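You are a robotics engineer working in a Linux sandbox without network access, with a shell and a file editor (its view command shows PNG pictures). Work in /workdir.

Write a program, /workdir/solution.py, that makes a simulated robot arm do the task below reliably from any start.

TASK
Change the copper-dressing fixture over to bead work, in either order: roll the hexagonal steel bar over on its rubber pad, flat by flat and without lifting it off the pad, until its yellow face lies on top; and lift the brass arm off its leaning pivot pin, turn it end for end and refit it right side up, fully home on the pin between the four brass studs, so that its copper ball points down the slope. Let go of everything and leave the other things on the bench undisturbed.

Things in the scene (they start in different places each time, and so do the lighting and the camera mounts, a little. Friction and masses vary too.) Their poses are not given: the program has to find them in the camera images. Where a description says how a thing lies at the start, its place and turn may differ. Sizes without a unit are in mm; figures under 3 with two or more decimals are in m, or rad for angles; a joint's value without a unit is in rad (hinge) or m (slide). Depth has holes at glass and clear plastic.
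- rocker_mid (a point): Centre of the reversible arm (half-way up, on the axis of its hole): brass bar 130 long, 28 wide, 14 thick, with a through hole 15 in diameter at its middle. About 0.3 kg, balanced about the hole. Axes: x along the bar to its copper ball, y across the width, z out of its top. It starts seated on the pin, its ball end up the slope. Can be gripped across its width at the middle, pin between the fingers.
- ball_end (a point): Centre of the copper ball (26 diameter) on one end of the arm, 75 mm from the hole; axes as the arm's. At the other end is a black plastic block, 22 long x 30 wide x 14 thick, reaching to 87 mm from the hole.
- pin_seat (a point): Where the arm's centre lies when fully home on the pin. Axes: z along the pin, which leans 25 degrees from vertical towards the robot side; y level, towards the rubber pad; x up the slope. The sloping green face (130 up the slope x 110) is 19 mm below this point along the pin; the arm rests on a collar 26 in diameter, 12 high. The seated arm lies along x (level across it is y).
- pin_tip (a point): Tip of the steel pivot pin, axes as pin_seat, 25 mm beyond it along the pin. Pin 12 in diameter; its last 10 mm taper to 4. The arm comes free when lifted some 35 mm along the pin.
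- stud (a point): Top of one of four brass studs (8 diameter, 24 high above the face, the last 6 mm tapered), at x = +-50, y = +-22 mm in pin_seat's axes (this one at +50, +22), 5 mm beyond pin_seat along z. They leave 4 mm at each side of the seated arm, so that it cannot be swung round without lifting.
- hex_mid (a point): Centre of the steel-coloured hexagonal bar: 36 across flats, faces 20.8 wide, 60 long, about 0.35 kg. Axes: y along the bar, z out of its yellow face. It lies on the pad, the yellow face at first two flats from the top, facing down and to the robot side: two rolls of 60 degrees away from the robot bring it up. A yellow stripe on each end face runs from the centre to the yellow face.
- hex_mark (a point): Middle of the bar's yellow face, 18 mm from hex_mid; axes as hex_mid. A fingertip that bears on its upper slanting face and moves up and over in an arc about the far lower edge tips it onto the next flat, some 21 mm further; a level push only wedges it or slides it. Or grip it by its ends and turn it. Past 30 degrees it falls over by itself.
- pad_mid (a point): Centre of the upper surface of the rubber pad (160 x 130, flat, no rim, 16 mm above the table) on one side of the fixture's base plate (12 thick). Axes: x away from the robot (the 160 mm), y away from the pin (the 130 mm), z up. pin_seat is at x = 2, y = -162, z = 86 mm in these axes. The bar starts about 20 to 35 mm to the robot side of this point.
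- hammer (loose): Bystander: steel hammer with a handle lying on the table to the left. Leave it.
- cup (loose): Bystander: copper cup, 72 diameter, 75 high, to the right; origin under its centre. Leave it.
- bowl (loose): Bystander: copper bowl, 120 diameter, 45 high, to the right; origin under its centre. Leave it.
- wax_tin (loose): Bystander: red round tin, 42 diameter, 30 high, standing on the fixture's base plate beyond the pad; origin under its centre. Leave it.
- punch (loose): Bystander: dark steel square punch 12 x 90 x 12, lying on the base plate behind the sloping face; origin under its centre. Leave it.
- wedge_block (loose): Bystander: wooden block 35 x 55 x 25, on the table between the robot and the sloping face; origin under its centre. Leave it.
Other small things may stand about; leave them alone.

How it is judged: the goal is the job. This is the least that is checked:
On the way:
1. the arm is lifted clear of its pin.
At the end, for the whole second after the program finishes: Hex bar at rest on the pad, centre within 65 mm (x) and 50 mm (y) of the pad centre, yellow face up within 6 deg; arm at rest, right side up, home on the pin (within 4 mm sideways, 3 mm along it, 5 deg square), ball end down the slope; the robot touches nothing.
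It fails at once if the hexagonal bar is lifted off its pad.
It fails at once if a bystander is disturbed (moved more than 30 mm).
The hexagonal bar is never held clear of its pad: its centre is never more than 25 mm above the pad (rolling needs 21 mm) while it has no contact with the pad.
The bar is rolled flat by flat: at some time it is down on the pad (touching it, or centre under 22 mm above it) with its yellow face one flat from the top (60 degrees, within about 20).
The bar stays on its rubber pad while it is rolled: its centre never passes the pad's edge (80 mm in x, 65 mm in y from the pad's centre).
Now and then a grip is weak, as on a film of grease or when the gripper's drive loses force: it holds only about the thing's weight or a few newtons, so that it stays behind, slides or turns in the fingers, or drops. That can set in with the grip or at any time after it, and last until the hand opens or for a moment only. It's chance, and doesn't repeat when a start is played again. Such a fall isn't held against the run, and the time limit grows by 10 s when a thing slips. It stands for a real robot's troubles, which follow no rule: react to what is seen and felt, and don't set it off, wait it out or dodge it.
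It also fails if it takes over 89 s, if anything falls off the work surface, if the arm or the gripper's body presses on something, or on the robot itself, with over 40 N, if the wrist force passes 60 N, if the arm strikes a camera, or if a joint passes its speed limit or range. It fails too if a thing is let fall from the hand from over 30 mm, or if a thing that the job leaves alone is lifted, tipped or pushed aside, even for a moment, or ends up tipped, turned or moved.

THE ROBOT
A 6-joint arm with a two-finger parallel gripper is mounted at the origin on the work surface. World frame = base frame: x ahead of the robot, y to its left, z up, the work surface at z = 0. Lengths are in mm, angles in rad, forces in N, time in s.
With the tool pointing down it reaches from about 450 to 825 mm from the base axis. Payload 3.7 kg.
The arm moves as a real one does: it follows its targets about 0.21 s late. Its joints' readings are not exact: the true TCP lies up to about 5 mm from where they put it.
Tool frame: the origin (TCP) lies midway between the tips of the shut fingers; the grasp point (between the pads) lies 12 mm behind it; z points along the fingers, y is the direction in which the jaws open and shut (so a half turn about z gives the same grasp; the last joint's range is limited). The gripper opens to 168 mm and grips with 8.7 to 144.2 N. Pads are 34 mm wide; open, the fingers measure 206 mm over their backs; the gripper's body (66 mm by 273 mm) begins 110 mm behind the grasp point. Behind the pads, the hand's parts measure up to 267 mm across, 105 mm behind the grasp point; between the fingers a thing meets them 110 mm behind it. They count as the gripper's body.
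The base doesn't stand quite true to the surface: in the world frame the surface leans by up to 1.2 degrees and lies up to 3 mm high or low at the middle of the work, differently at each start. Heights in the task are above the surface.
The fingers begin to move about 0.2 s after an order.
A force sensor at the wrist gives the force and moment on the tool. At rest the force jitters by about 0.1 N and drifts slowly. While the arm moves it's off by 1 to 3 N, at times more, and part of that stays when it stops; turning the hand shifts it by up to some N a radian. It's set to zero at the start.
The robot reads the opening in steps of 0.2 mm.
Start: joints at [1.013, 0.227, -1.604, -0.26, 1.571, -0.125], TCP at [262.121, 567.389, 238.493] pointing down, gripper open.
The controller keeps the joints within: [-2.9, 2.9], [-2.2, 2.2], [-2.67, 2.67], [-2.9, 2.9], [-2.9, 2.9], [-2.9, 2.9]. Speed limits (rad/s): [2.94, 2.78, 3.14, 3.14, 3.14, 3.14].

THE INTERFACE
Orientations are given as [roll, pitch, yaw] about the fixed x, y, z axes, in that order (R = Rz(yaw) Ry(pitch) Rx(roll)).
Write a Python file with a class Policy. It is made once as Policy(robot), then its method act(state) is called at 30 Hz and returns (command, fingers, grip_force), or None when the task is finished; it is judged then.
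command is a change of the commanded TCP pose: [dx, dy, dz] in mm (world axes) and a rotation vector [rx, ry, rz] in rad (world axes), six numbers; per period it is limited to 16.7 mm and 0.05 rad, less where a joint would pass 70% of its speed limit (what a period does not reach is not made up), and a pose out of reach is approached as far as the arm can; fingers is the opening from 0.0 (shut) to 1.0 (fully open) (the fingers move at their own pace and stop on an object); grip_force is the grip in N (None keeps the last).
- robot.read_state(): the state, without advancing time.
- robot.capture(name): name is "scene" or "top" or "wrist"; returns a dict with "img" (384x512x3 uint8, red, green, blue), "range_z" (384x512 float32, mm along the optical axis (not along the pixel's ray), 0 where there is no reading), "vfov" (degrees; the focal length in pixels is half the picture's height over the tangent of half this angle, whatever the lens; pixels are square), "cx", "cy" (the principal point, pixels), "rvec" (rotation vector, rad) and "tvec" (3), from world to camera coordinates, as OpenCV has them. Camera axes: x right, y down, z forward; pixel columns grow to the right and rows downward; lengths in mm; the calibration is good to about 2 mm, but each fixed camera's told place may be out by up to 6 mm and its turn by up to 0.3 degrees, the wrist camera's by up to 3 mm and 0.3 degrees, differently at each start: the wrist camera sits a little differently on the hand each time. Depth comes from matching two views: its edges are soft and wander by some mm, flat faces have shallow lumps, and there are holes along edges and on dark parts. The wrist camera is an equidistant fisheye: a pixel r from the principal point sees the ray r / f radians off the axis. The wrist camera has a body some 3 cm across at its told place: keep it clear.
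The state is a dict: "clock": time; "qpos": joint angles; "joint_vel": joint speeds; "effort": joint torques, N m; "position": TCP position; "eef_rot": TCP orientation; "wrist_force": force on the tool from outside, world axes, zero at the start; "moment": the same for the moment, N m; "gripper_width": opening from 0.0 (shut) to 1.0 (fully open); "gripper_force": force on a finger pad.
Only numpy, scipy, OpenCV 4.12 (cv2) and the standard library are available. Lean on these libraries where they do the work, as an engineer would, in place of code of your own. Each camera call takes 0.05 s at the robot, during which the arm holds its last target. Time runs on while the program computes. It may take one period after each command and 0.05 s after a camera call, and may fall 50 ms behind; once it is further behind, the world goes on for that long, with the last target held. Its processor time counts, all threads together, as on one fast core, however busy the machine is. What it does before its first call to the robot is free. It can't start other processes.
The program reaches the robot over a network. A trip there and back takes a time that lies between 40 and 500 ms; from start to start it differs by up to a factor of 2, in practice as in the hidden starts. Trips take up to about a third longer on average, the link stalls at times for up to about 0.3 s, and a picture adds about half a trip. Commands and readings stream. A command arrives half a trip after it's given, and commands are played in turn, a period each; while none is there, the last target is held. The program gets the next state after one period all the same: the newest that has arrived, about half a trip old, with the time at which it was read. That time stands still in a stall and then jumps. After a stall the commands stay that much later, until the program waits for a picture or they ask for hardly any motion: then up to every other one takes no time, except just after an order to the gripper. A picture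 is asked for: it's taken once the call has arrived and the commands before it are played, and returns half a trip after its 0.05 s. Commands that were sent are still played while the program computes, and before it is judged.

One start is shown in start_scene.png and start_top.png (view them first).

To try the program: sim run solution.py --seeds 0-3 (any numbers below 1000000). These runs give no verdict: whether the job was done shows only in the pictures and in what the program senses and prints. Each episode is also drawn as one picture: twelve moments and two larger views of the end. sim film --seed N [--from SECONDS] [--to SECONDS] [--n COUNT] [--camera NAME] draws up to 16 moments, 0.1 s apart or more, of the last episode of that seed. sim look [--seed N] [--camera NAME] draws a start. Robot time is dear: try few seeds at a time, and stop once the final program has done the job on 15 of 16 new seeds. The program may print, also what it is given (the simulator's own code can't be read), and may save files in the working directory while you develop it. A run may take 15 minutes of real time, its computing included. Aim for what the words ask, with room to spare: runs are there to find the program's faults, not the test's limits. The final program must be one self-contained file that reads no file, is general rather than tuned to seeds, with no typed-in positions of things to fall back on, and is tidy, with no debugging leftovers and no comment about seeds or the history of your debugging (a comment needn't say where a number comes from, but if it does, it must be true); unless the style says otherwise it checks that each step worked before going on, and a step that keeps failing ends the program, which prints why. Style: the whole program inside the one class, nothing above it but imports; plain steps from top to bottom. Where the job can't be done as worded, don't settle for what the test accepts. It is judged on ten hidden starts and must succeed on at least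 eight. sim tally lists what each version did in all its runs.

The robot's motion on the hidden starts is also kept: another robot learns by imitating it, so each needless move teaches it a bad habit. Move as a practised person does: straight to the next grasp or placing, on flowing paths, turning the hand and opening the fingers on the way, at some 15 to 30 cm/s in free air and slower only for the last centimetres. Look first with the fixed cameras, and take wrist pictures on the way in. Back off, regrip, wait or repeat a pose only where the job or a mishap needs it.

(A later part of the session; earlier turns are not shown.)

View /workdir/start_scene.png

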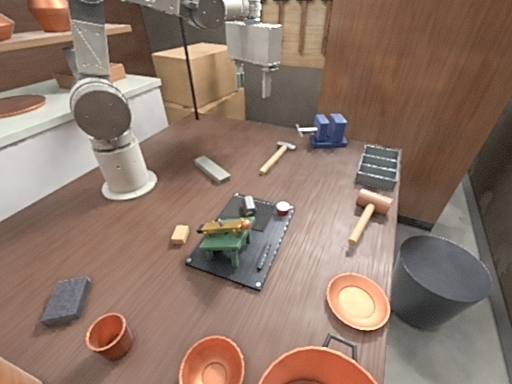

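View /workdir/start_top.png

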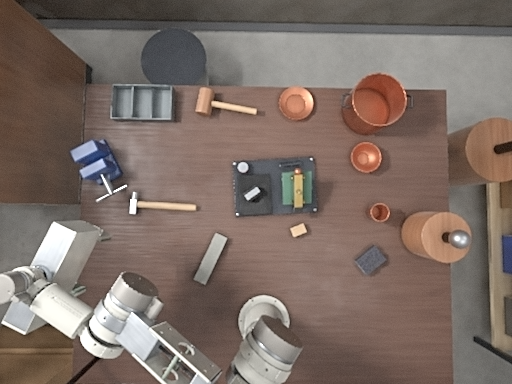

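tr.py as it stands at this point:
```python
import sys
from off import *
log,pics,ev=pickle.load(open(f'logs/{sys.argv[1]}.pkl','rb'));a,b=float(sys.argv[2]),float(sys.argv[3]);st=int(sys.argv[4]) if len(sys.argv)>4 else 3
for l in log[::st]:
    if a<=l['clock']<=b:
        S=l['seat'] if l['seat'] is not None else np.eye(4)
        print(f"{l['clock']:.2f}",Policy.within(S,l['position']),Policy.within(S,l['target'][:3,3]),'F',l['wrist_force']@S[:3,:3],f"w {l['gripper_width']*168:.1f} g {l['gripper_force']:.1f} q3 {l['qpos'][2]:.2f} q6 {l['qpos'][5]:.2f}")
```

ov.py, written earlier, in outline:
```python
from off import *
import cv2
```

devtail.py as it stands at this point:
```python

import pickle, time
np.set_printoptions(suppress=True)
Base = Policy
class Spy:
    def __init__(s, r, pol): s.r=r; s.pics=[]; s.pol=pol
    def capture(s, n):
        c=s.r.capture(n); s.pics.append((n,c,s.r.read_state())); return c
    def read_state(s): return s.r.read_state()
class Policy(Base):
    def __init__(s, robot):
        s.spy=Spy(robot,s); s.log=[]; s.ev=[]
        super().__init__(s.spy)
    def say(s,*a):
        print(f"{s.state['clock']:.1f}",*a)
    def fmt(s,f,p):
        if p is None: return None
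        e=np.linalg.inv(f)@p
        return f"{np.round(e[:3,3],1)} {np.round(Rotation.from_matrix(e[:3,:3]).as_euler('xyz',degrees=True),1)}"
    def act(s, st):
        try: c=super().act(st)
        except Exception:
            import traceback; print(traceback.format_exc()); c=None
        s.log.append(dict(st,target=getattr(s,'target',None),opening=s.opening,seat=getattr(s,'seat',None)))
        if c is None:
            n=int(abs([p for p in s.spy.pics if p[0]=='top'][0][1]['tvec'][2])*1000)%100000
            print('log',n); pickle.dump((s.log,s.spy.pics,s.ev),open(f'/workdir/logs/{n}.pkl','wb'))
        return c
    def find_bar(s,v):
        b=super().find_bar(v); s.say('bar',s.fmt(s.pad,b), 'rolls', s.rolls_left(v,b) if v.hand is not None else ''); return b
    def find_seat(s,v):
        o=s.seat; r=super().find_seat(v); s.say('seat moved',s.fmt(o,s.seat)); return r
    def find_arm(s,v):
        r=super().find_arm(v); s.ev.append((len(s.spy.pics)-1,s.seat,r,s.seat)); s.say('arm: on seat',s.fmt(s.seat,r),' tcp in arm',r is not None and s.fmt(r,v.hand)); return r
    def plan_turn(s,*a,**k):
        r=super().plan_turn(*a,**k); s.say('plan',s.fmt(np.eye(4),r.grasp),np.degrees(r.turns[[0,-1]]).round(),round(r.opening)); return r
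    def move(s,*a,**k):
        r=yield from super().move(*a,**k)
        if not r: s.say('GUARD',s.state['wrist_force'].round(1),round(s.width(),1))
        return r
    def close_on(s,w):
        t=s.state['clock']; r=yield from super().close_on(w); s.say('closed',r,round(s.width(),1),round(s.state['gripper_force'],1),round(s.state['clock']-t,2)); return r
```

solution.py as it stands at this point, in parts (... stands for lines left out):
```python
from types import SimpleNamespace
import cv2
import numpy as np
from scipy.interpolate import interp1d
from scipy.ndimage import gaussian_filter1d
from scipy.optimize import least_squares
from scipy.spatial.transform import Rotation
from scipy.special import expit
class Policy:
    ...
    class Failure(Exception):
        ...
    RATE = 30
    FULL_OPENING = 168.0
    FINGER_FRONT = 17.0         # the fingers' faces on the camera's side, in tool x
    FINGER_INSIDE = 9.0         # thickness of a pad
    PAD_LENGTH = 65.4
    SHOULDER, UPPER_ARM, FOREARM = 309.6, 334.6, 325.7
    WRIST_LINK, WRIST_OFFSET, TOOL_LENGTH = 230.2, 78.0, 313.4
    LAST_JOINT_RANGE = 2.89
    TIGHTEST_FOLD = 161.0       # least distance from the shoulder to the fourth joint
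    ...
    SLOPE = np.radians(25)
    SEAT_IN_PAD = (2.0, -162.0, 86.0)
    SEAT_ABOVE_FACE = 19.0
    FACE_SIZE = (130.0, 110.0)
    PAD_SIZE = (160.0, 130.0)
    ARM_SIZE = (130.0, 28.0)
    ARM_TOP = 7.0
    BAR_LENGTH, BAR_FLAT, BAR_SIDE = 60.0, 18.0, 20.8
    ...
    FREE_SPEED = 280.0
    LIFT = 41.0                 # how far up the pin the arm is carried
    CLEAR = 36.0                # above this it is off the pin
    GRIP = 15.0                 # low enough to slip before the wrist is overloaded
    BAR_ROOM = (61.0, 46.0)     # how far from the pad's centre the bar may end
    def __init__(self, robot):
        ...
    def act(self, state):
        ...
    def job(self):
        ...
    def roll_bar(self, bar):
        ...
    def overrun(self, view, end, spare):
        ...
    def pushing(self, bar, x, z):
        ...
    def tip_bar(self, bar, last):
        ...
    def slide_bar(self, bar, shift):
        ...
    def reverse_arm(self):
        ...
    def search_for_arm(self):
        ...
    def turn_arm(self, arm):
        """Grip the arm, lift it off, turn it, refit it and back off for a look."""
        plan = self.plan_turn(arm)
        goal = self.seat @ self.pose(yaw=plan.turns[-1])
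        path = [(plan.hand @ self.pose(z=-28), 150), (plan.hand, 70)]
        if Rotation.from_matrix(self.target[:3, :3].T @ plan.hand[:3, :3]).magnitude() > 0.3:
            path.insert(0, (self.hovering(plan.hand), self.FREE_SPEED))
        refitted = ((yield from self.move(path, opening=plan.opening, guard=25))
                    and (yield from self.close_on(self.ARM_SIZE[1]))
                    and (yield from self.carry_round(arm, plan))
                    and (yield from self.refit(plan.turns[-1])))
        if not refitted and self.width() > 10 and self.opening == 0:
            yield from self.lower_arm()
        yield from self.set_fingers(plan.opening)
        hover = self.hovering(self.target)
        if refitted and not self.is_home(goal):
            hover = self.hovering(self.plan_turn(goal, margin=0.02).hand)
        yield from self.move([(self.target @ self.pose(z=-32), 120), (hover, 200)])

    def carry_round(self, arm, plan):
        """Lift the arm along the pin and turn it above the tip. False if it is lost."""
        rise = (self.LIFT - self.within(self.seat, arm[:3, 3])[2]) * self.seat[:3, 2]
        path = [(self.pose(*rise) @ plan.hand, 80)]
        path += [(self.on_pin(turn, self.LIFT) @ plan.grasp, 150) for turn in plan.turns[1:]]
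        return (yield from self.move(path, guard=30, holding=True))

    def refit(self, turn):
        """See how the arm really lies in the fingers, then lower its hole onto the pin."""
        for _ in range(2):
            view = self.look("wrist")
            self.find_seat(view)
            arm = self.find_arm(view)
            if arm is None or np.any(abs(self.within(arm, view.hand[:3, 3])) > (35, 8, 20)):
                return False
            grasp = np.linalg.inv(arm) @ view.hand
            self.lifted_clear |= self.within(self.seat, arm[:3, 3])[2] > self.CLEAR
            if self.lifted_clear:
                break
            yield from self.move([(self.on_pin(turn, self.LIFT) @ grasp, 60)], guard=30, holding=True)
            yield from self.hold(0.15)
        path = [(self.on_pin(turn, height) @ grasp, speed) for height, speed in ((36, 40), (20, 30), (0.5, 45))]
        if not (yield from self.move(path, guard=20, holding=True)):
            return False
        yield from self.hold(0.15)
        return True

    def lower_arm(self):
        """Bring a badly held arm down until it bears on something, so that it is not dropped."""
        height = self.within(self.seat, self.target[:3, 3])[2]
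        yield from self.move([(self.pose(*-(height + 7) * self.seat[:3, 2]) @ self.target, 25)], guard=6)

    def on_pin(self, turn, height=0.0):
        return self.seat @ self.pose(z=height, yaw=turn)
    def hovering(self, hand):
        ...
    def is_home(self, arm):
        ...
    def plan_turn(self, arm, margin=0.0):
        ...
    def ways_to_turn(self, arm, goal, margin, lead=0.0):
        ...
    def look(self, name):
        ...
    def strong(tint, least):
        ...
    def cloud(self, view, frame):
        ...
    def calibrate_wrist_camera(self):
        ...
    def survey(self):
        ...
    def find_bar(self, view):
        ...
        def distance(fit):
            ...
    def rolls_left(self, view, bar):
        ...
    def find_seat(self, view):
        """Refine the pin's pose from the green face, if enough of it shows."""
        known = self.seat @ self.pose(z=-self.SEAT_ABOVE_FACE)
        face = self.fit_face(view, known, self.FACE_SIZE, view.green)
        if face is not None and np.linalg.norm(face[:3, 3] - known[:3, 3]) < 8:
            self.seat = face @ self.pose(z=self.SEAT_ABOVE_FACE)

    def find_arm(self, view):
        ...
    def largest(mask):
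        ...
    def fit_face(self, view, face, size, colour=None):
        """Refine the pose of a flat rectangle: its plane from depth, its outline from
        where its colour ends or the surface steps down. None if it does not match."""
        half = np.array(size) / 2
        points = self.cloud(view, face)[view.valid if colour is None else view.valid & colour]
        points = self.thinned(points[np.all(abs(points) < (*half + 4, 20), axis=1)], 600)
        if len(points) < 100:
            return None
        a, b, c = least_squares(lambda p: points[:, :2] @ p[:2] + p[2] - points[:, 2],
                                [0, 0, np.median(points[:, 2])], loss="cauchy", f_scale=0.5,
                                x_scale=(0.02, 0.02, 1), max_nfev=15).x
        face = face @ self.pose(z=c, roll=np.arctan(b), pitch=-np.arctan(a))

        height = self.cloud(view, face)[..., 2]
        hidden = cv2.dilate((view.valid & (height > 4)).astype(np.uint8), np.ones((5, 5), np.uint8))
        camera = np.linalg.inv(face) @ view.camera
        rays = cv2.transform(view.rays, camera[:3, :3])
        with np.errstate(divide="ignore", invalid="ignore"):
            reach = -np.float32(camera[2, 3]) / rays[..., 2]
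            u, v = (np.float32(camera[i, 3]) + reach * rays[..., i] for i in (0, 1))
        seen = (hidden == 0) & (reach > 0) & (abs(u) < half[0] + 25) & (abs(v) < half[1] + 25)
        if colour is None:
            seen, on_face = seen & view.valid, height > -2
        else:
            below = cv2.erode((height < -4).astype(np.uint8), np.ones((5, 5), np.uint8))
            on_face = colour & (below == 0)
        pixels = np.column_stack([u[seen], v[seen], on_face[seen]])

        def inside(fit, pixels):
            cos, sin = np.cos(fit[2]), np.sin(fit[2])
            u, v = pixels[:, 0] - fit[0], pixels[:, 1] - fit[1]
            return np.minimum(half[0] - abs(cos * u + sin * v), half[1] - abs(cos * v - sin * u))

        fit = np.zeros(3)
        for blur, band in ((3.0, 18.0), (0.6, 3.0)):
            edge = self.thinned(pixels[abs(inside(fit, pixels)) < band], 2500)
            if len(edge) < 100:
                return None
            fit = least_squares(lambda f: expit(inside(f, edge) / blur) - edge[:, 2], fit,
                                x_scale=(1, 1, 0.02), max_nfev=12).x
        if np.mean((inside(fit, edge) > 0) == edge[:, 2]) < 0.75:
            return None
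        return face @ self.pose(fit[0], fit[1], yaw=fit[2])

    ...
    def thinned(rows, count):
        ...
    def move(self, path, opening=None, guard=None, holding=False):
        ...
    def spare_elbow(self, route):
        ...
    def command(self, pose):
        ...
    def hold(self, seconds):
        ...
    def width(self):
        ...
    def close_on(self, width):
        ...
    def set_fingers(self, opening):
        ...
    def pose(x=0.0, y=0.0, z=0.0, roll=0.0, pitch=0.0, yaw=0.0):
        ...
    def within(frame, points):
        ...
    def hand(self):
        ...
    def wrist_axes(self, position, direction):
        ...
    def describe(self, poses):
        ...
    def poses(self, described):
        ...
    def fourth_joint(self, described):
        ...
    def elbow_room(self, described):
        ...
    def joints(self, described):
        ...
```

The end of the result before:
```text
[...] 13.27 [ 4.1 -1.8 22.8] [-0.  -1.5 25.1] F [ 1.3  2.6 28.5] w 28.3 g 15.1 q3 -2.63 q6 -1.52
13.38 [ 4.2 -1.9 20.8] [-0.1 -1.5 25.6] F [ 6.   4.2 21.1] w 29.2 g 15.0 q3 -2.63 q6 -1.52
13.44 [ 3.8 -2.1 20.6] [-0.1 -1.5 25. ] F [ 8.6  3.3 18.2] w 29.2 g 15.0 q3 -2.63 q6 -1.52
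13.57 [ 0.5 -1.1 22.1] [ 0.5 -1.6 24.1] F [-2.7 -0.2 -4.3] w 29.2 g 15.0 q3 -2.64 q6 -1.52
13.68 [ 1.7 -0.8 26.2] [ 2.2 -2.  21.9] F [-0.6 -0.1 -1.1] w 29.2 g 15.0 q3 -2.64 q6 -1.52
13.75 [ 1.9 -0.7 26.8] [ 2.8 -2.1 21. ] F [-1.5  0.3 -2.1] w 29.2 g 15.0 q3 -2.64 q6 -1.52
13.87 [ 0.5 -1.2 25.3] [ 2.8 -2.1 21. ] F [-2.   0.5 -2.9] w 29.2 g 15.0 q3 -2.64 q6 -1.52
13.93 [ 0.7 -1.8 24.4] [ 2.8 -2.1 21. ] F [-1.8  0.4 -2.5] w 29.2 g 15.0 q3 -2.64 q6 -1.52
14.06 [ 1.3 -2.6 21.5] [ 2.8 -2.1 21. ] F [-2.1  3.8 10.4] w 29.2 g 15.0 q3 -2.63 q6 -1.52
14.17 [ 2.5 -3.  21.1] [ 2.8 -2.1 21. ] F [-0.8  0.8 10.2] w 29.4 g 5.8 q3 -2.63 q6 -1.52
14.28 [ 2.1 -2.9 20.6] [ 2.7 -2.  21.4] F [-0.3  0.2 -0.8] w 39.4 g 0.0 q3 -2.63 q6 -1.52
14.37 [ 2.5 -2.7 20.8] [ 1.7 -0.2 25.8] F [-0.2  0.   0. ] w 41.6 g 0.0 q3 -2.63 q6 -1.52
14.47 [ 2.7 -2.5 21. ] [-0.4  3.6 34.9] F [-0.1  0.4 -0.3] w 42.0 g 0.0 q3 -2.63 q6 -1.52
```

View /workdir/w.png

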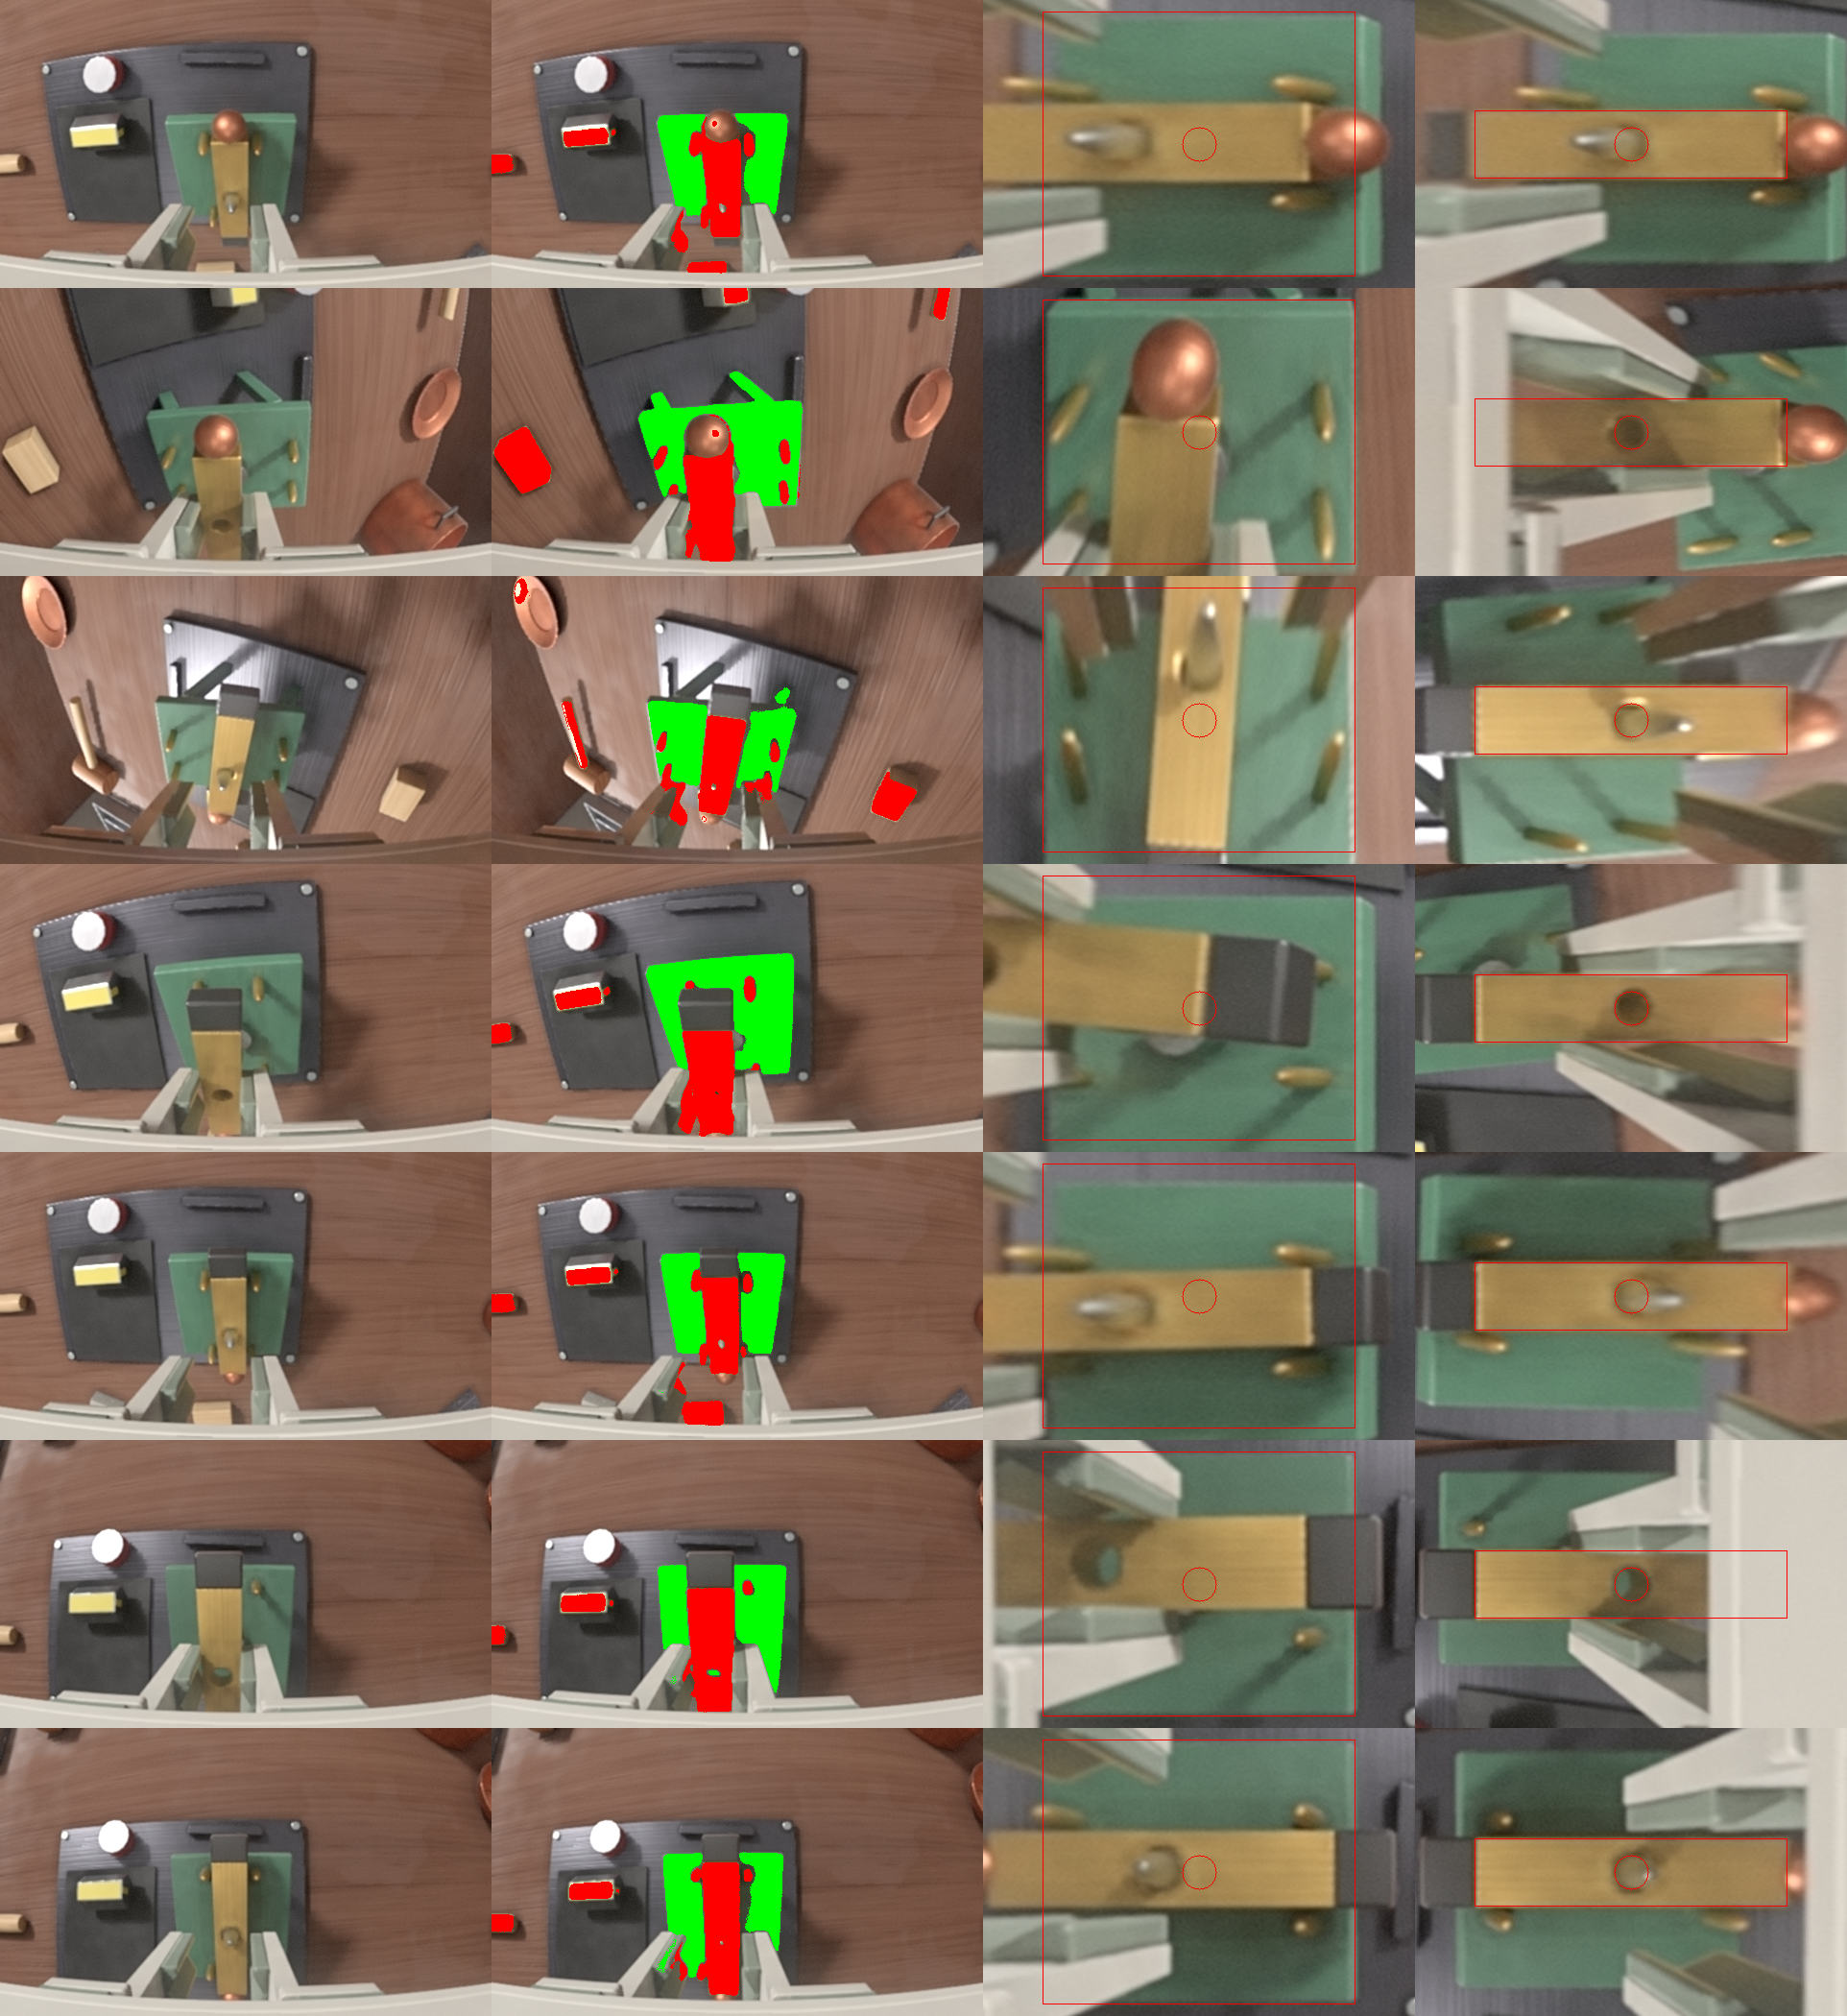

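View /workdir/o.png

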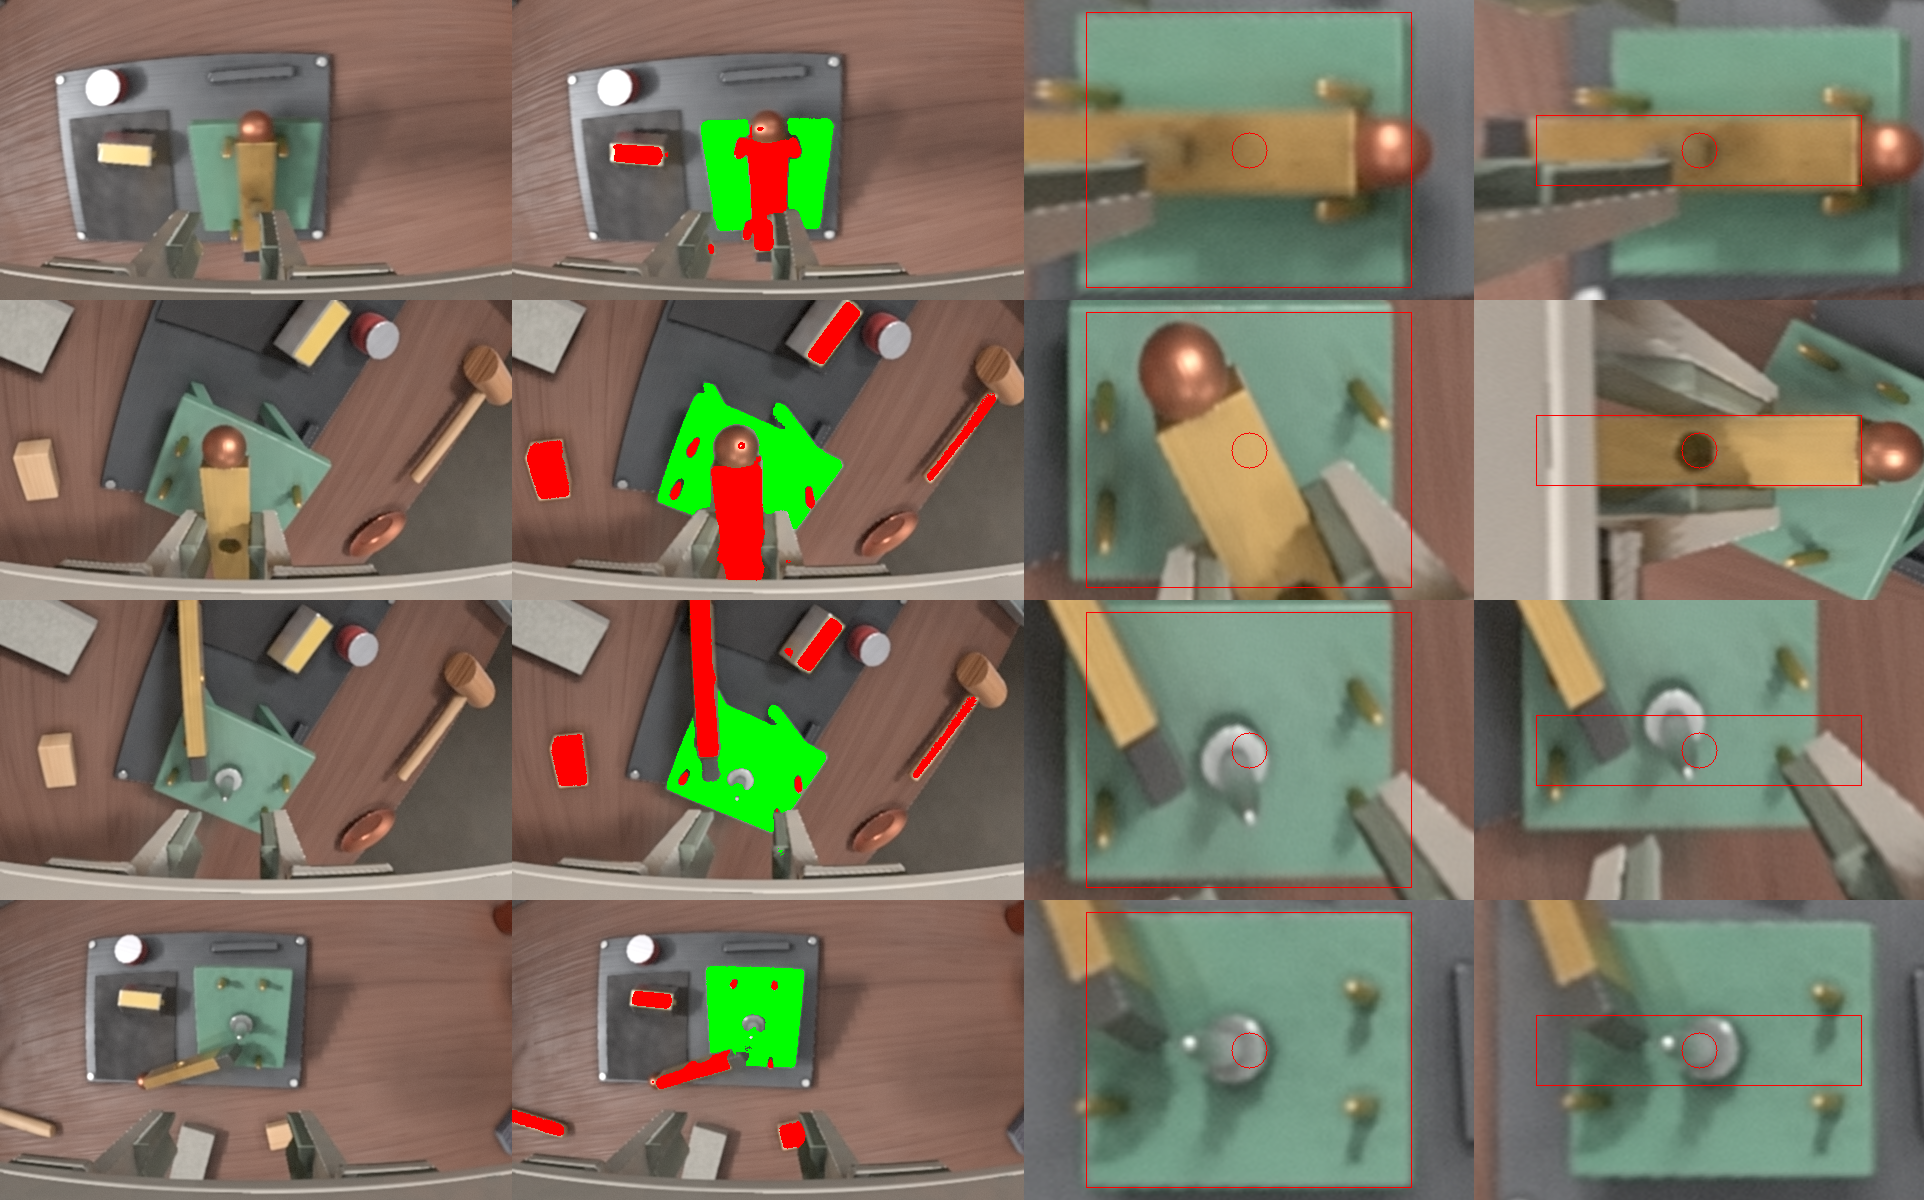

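```bash
cd /workdir; python3 tr.py 31774 18.3 21.2 3; python3 - <<'E'
s=open('solution.py').read()
def rep(a,b):
    global s
    assert s.count(a)>=1,a
    s=s.replace(a,b)
def between(a,b,new):
    global s
    i=s.index(a);j=s.index(b,i);s=s[:i]+new+s[j:]
between("        height = self.cloud(view, face)[..., 2]","        def inside(",'''        points = self.cloud(view, face)
        height = points[..., 2]
        hidden = cv2.dilate((view.valid & (height > 4)).astype(np.uint8), np.ones((5, 5), np.uint8))
        camera = (np.linalg.inv(face) @ view.camera).astype(np.float32)
        rays = cv2.transform(view.rays, camera[:3, :3])
        reach = -camera[2, 3] / np.minimum(rays[..., 2], -1e-3)
        u, v = (camera[i, 3] + reach * rays[..., i] for i in (0, 1))
        seen = (hidden == 0) & (abs(u) < half[0] + 25) & (abs(v) < half[1] + 25)
        if colour is None:
            seen &= view.valid
            pixels = np.column_stack([u[seen], v[seen], height[seen] > -2])
        else:
            below = cv2.erode((height < -4).astype(np.uint8), np.ones((5, 5), np.uint8))
            pixels = np.column_stack([u[seen], v[seen], (colour & (below == 0))[seen]])
            # A side wall that faces the camera has the same colour; its points lie on the outline.
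            points = points[seen]
            facing = (abs(camera[:2, 3]) > half + 25) & (pixels[:, :2] * np.sign(camera[:2, 3]) > half - 10)
            wall = facing.any(axis=1) & (colour & view.valid)[seen] & (points[:, 2] < -1)
            pixels[wall, 2] = 0
            wall &= points[:, 2] > -5
            pixels[wall, :2], pixels[wall, 2] = points[wall, :2], 0.5

''')
rep("if np.mean((inside(fit, edge) > 0) == edge[:, 2]) < 0.75:","if np.mean(abs((inside(fit, edge) > 0) - edge[:, 2]) > 0.5) > 0.25:")
between("    def refit(","    def lower_arm(",'''    def refit(self, turn):
        """See how the arm really lies in the fingers, then lower its hole onto the pin."""
        for _ in range(4):
            view = self.look("wrist")
            self.find_seat(view)
            arm = self.find_arm(view)
            if arm is None or np.any(abs(self.within(arm, view.hand[:3, 3])) > (35, 8, 20)):
                return False
            grasp = np.linalg.inv(arm) @ view.hand
            self.lifted_clear |= self.within(self.seat, arm[:3, 3])[2] > self.CLEAR
            if self.lifted_clear:
                path = [(self.on_pin(turn, height) @ grasp, speed) for height, speed in ((37, 30), (22, 28), (0.5, 45))]
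                lowered = yield from self.move(path, guard=18, holding=True)
                if lowered or self.within(self.seat, (self.hand() @ np.linalg.inv(grasp))[:3, 3])[2] < 18:
                    yield from self.hold(0.15)
                    return True
            if not (yield from self.move([(self.on_pin(turn, self.LIFT + 2) @ grasp, 60)], holding=True)):
                return False
            yield from self.hold(0.15)
        return False

''')
rep("        goal = self.seat @ self.pose(yaw=plan.turns[-1])\n","")
rep("        hover = self.hovering(self.target)\n","        hover, goal = self.hovering(self.target), self.on_pin(plan.turns[-1])\n")
rep("if face is not None and np.linalg.norm(face[:3, 3] - known[:3, 3]) < 8:","if face is not None and np.linalg.norm(face[:3, 3] - known[:3, 3]) < 10:")
open('solution.py','w').write(s)
E
cat > re.py <<'E'
import sys
from ov import *
o=[]
for n in sys.argv[1:]:
  log,pics,ev=pickle.load(open(f'logs/{n}.pkl','rb'));print(n)
  d={'wrist':pics[0][1],'top':pics[1][1],'st':log[0]};p,b=start(d)
  d['wrist']=pics[2][1];p.pad=p.fit_face(p.look('wrist'),p.pad,p.PAD_SIZE);s0=p.seat=p.pad@p.pose(*p.SEAT_IN_PAD,pitch=-p.SLOPE)
  for k,g,r,seat in ev:
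    d['wrist']=pics[k][1];v=p.look('wrist');v.shot=pics[k][1];q=p.seat;p.find_seat(v);a=p.find_arm(v);print(k,'same' if q is p.seat else '    ',fmt(s0,p.seat),'|',fmt(p.seat,a),'|',a is not None and fmt(a,v.hand))
    o.append(np.vstack([rect(p,v,p.seat@p.pose(z=-19),p.FACE_SIZE,2.2,(85,65)),rect(p,v,(g if a is None else a)@p.pose(z=7),p.ARM_SIZE,2.2,(85,30))]))
o+=[0*o[0]]*(-len(o)%5)
cv2.imwrite('o.png',np.vstack([np.hstack(o[i:i+5]) for i in range(0,min(len(o),20),5)]))
E
mv re.py redo.py; python3 redo.py 31774 25647 36755 35197 11256
```

View /workdir/o.png

```text
18.38 [ -1.5 -20.7  18. ] [-1.3 -7.2 -3. ] F [ 1.   1.2 -0.3] w 43.0 g 0.0 q3 -2.59 q6 0.75
18.48 [ -1.7 -16.3  10.2] [-1.3 -5.9 -4.9] F [-0.8  1.   0.5] w 43.0 g 0.0 q3 -2.60 q6 0.77
18.58 [ -1.1 -12.6   4.5] [-1.3 -5.8 -5. ] F [1.1 1.  0.5] w 43.0 g 0.0 q3 -2.61 q6 0.79
18.68 [-1.4 -8.9 -0.6] [-1.3 -5.8 -5. ] F [0.1 1.9 0. ] w 43.0 g 0.0 q3 -2.61 q6 0.80
18.78 [-2.2 -6.4 -4. ] [-1.3 -5.8 -5. ] F [-0.7  0.7 -0.6] w 43.0 g 0.0 q3 -2.62 q6 0.81
18.87 [-1.8 -5.9 -4.7] [-1.3 -5.8 -5. ] F [-0.5  1.  -0.2] w 43.0 g 0.0 q3 -2.62 q6 0.81
18.98 [-0.5 -6.2 -4.2] [-1.3 -5.8 -5. ] F [-0.4  1.1  0.3] w 35.5 g 0.0 q3 -2.62 q6 0.81
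19.08 [-0.5 -6.2 -4.1] [-1.3 -5.8 -4.7] F [-1.8  0.4 -1. ] w 28.0 g 14.9 q3 -2.62 q6 0.81
19.18 [-0.5 -6.1 -4.1] [-1.3 -5.8 -1.4] F [-1.9  0.3 -0. ] w 28.0 g 14.9 q3 -2.62 q6 0.81
19.28 [-0.5 -6.  -4.2] [-1.3 -5.8  5.6] F [-3.5 -1.   8.7] w 28.0 g 14.9 q3 -2.62 q6 0.81
19.38 [-0.7 -5.9 -4.1] [-1.3 -5.8 13.6] F [-0.6  0.7 -0.7] w 28.0 g 14.9 q3 -2.62 q6 0.81
19.48 [-1.  -5.6 -2.5] [-1.3 -5.8 21.6] F [ 7.1 -7.2 -6.3] w 28.0 g 15.0 q3 -2.62 q6 0.81
19.58 [-0.9 -5.5  3.1] [-1.3 -5.6 29.4] F [ 4.3  0.  -0.8] w 28.0 g 15.4 q3 -2.62 q6 0.81
19.68 [-1.1 -5.  10.4] [-1.1 -3.4 34.4] F [-0.1  0.4 -3.5] w 27.8 g 15.0 q3 -2.62 q6 0.80
19.77 [-1.1 -5.  17.7] [-0.9  1.1 35.6] F [-0.3  0.5 -3.1] w 27.8 g 15.0 q3 -2.62 q6 0.79
19.88 [-2.  -4.5 25.6] [-1.   3.4 35.6] F [-2.9  0.5 -2.3] w 27.8 g 15.0 q3 -2.62 q6 0.78
19.98 [-2.2 -4.1 31.1] [-1.4  3.5 35.6] F [-3.   0.3 -2.6] w 27.8 g 15.0 q3 -2.60 q6 0.75
20.07 [-1.3 -2.  34.1] [-1.8  3.3 35.6] F [-3.2  0.3 -2.9] w 27.8 g 15.0 q3 -2.56 q6 0.69
20.18 [-1.   1.1 35.2] [-2.2  3.1 35.6] F [-2.7  2.1 -3.6] w 27.8 g 15.0 q3 -2.50 q6 0.62
20.28 [-1.2  2.9 35.6] [-2.5  2.8 35.6] F [-1.5  0.9 -2.6] w 27.8 g 15.0 q3 -2.44 q6 0.54
20.38 [-1.8  3.4 35.6] [-2.8  2.4 35.6] F [-2.   0.6 -2.5] w 27.8 g 15.0 q3 -2.38 q6 0.46
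20.48 [-2.4  3.4 35.5] [-3.1  2.1 35.6] F [-1.7  0.8 -3.6] w 27.8 g 15.0 q3 -2.32 q6 0.39
20.57 [-2.9  3.4 35.5] [-3.3  1.7 35.6] F [-0.8 -0.  -2.4] w 27.8 g 15.0 q3 -2.28 q6 0.33
20.68 [-3.4  3.1 35.5] [-3.5  1.3 35.6] F [-1.2 -0.7 -2.1] w 27.8 g 15.0 q3 -2.23 q6 0.25
20.78 [-3.9  2.9 35.5] [-3.6  0.8 35.6] F [-1.8  1.4 -3.2] w 27.8 g 15.0 q3 -2.19 q6 0.19
20.88 [-4.2  2.6 35.5] [-3.7  0.4 35.6] F [-1.6  0.2 -4.1] w 27.8 g 15.0 q3 -2.16 q6 0.13
20.98 [-4.5  2.2 35.5] [-3.8  0.1 35.6] F [-1.5 -0.6 -3.5] w 27.8 g 15.0 q3 -2.14 q6 0.07
21.07 [-4.7  1.9 35.5] [-3.8  0.  35.6] F [-2.4  0.5 -3.4] w 27.8 g 15.0 q3 -2.12 q6 0.02
31774
5      [ 3.1 -0.8 -0.8] [-0.3  0.2  0.1] | [-1.4  0.2  0. ] [ 0.3 -0.   0.1] | [23.5  5.3 54.2] [179.6  34.4  -0.6]
6      [ 1.   1.4 -0.3] [ 0.3 -0.3  0.2] | [-4.6 -1.6 37.2] [ 1.9 -1.5 84.9] | [-1.6 -0.3 -5.4] [-179.9   30.     0.4]
7      [ 0.9 -3.6  0. ] [-0.2  0.4  0.1] | [-1.3  0.3  0.1] [-0.2 -0.1 85.7] | [-20.7  -1.6  52.8] [-177.1   33.3 -169.8]
8      [ 2.9 -1.2 -0.6] [-0.3  0.1  0.4] | [-2.6  9.6 36.7] [ -0.8   0.9 173.8] | [ 5.1  0.6 -0.8] [ 179.7   35.4 -179.4]
9      [ 3.3 -0.9 -0.7] [-0.3 -0.1  0.3] | [-0.9  0.2  0.1] [  -0.5   -0.  -179.1] | [-22.   -4.5  72.6] [179.1  34.8 179.4]
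10      [ 1.9 -0.5  0.5] [-0.2  0.1 -0.2] | [ 0.2  3.  39.2] [  -0.1    0.5 -179.2] | [-0.7 -0.2 -7.8] [-179.8    9.8 -179.7]
11      [ 1.9 -0.6  0.6] [-0.1 -0.1  0. ] | [-0.6  0.1  0.1] [  -0.1   -0.1 -179.8] | [-5.5 -4.3 49.1] [179.9   9.3 180. ]
25647
5      [ 3.2 -1.4 -0.1] [-0.3 -0.2 -0.1] | [-1.2  0.4  0. ] [0.4 0.3 0.4] | [20.2 18.5 56. ] [178.8  29.   -1.4]
6      [-0.4  1.7  0.2] [ 0.3  0.1 -0.1] | [ 6.8 -4.2 38.9] [  1.7  -3.2 115.8] | [-1.  -0.8 -5.9] [-179.5   25.2    0.9]
7      [-1.   2.3  0.3] [0.4 0.2 0.3] | None | False
8      [ 4.  -0.1  0.5] [-0.1 -0.1 -0. ] | None | False
36755
6      [ 0.8 -0.9  1.3] [-0.2 -0.2 -0.3] | [-1.2 -0.   0.1] [-0.2  0.2 -0.1] | [-6.4 15.4 52.6] [179.8   2.9  -1.7]
7      [ 0.5 -0.6  1.3] [-0.1  0.2  0.1] | [ 0.8 -0.5 40. ] [   0.4    0.3 -175. ] | [ 1.2 -0.9 -7.6] [179.8  -0.1   0.9]
8      [ 0.6 -0.3  1.3] [0.1 0.2 0.3] | [-2.7 -0.  -0. ] [   0.2    0.  -179.2] | [-10.8   0.4  49.2] [179.9   0.1  -0.1]
35197
5      [-0.  -0.8  1. ] [-0.1 -0.1  0.7] | [-1.4 -0.6  0.2] [ 0.4 -0.3 -0.6] | [11.8  5.7 54.7] [-179.8   -1.2 -168. ]
6      [ 0.1 -0.5  1.2] [ 0.1  0.1 -0.1] | [ 2.6 -2.1 40.6] [  0.5   0.2 175.7] | [ 2.9 -1.6 -7.8] [-179.7    0.   179.5]
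7      [ 0.1 -0.8  1.2] [ 0.1 -0.   0.4] | [0.5 0.7 0.1] [ -0.2  -0.  179.4] | [ 7.8 -1.2 48.9] [-180.    -0.2  179.6]
11256
5      [0.6 0.  2. ] [-0.  -0.2 -0.4] | [-1.6 -0.1 -0. ] [-0.1 -0.1  0. ] | [-5.6 10.1 51.7] [179.7   3.1   1.6]
6      [-0.3 -0.3  2. ] [-0.3 -0.5  0.5] | [ 1.8  1.7 42.1] [  0.5   0.3 -70.7] | [ 1.3 -0.5 -7.6] [179.3  -0.1   0.4]
7      [-0.4 -0.2  2.2] [-0.6  0.   0.3] | [-1.6  0.8 -0.1] [  0.1   0.2 -73.9] | [11.5  3.6 56.4] [179.6  -0.3 172.8]
8      [ 0.3 -0.1  2. ] [-0.2 -0.1 -0.1] | [-0.5  1.4 43.2] [   0.3   -0.1 -175. ] | [-0.4  0.4 -7.7] [-179.8   -0.1 -179.7]
9      [ 0.1 -0.2  2. ] [-0.2 -0.3 -0.4] | [-0.8 -0.1  0. ] [  -0.    -0.1 -178.8] | [ 5.3  0.1 45. ] [-179.8   -0.2 -180. ]
```

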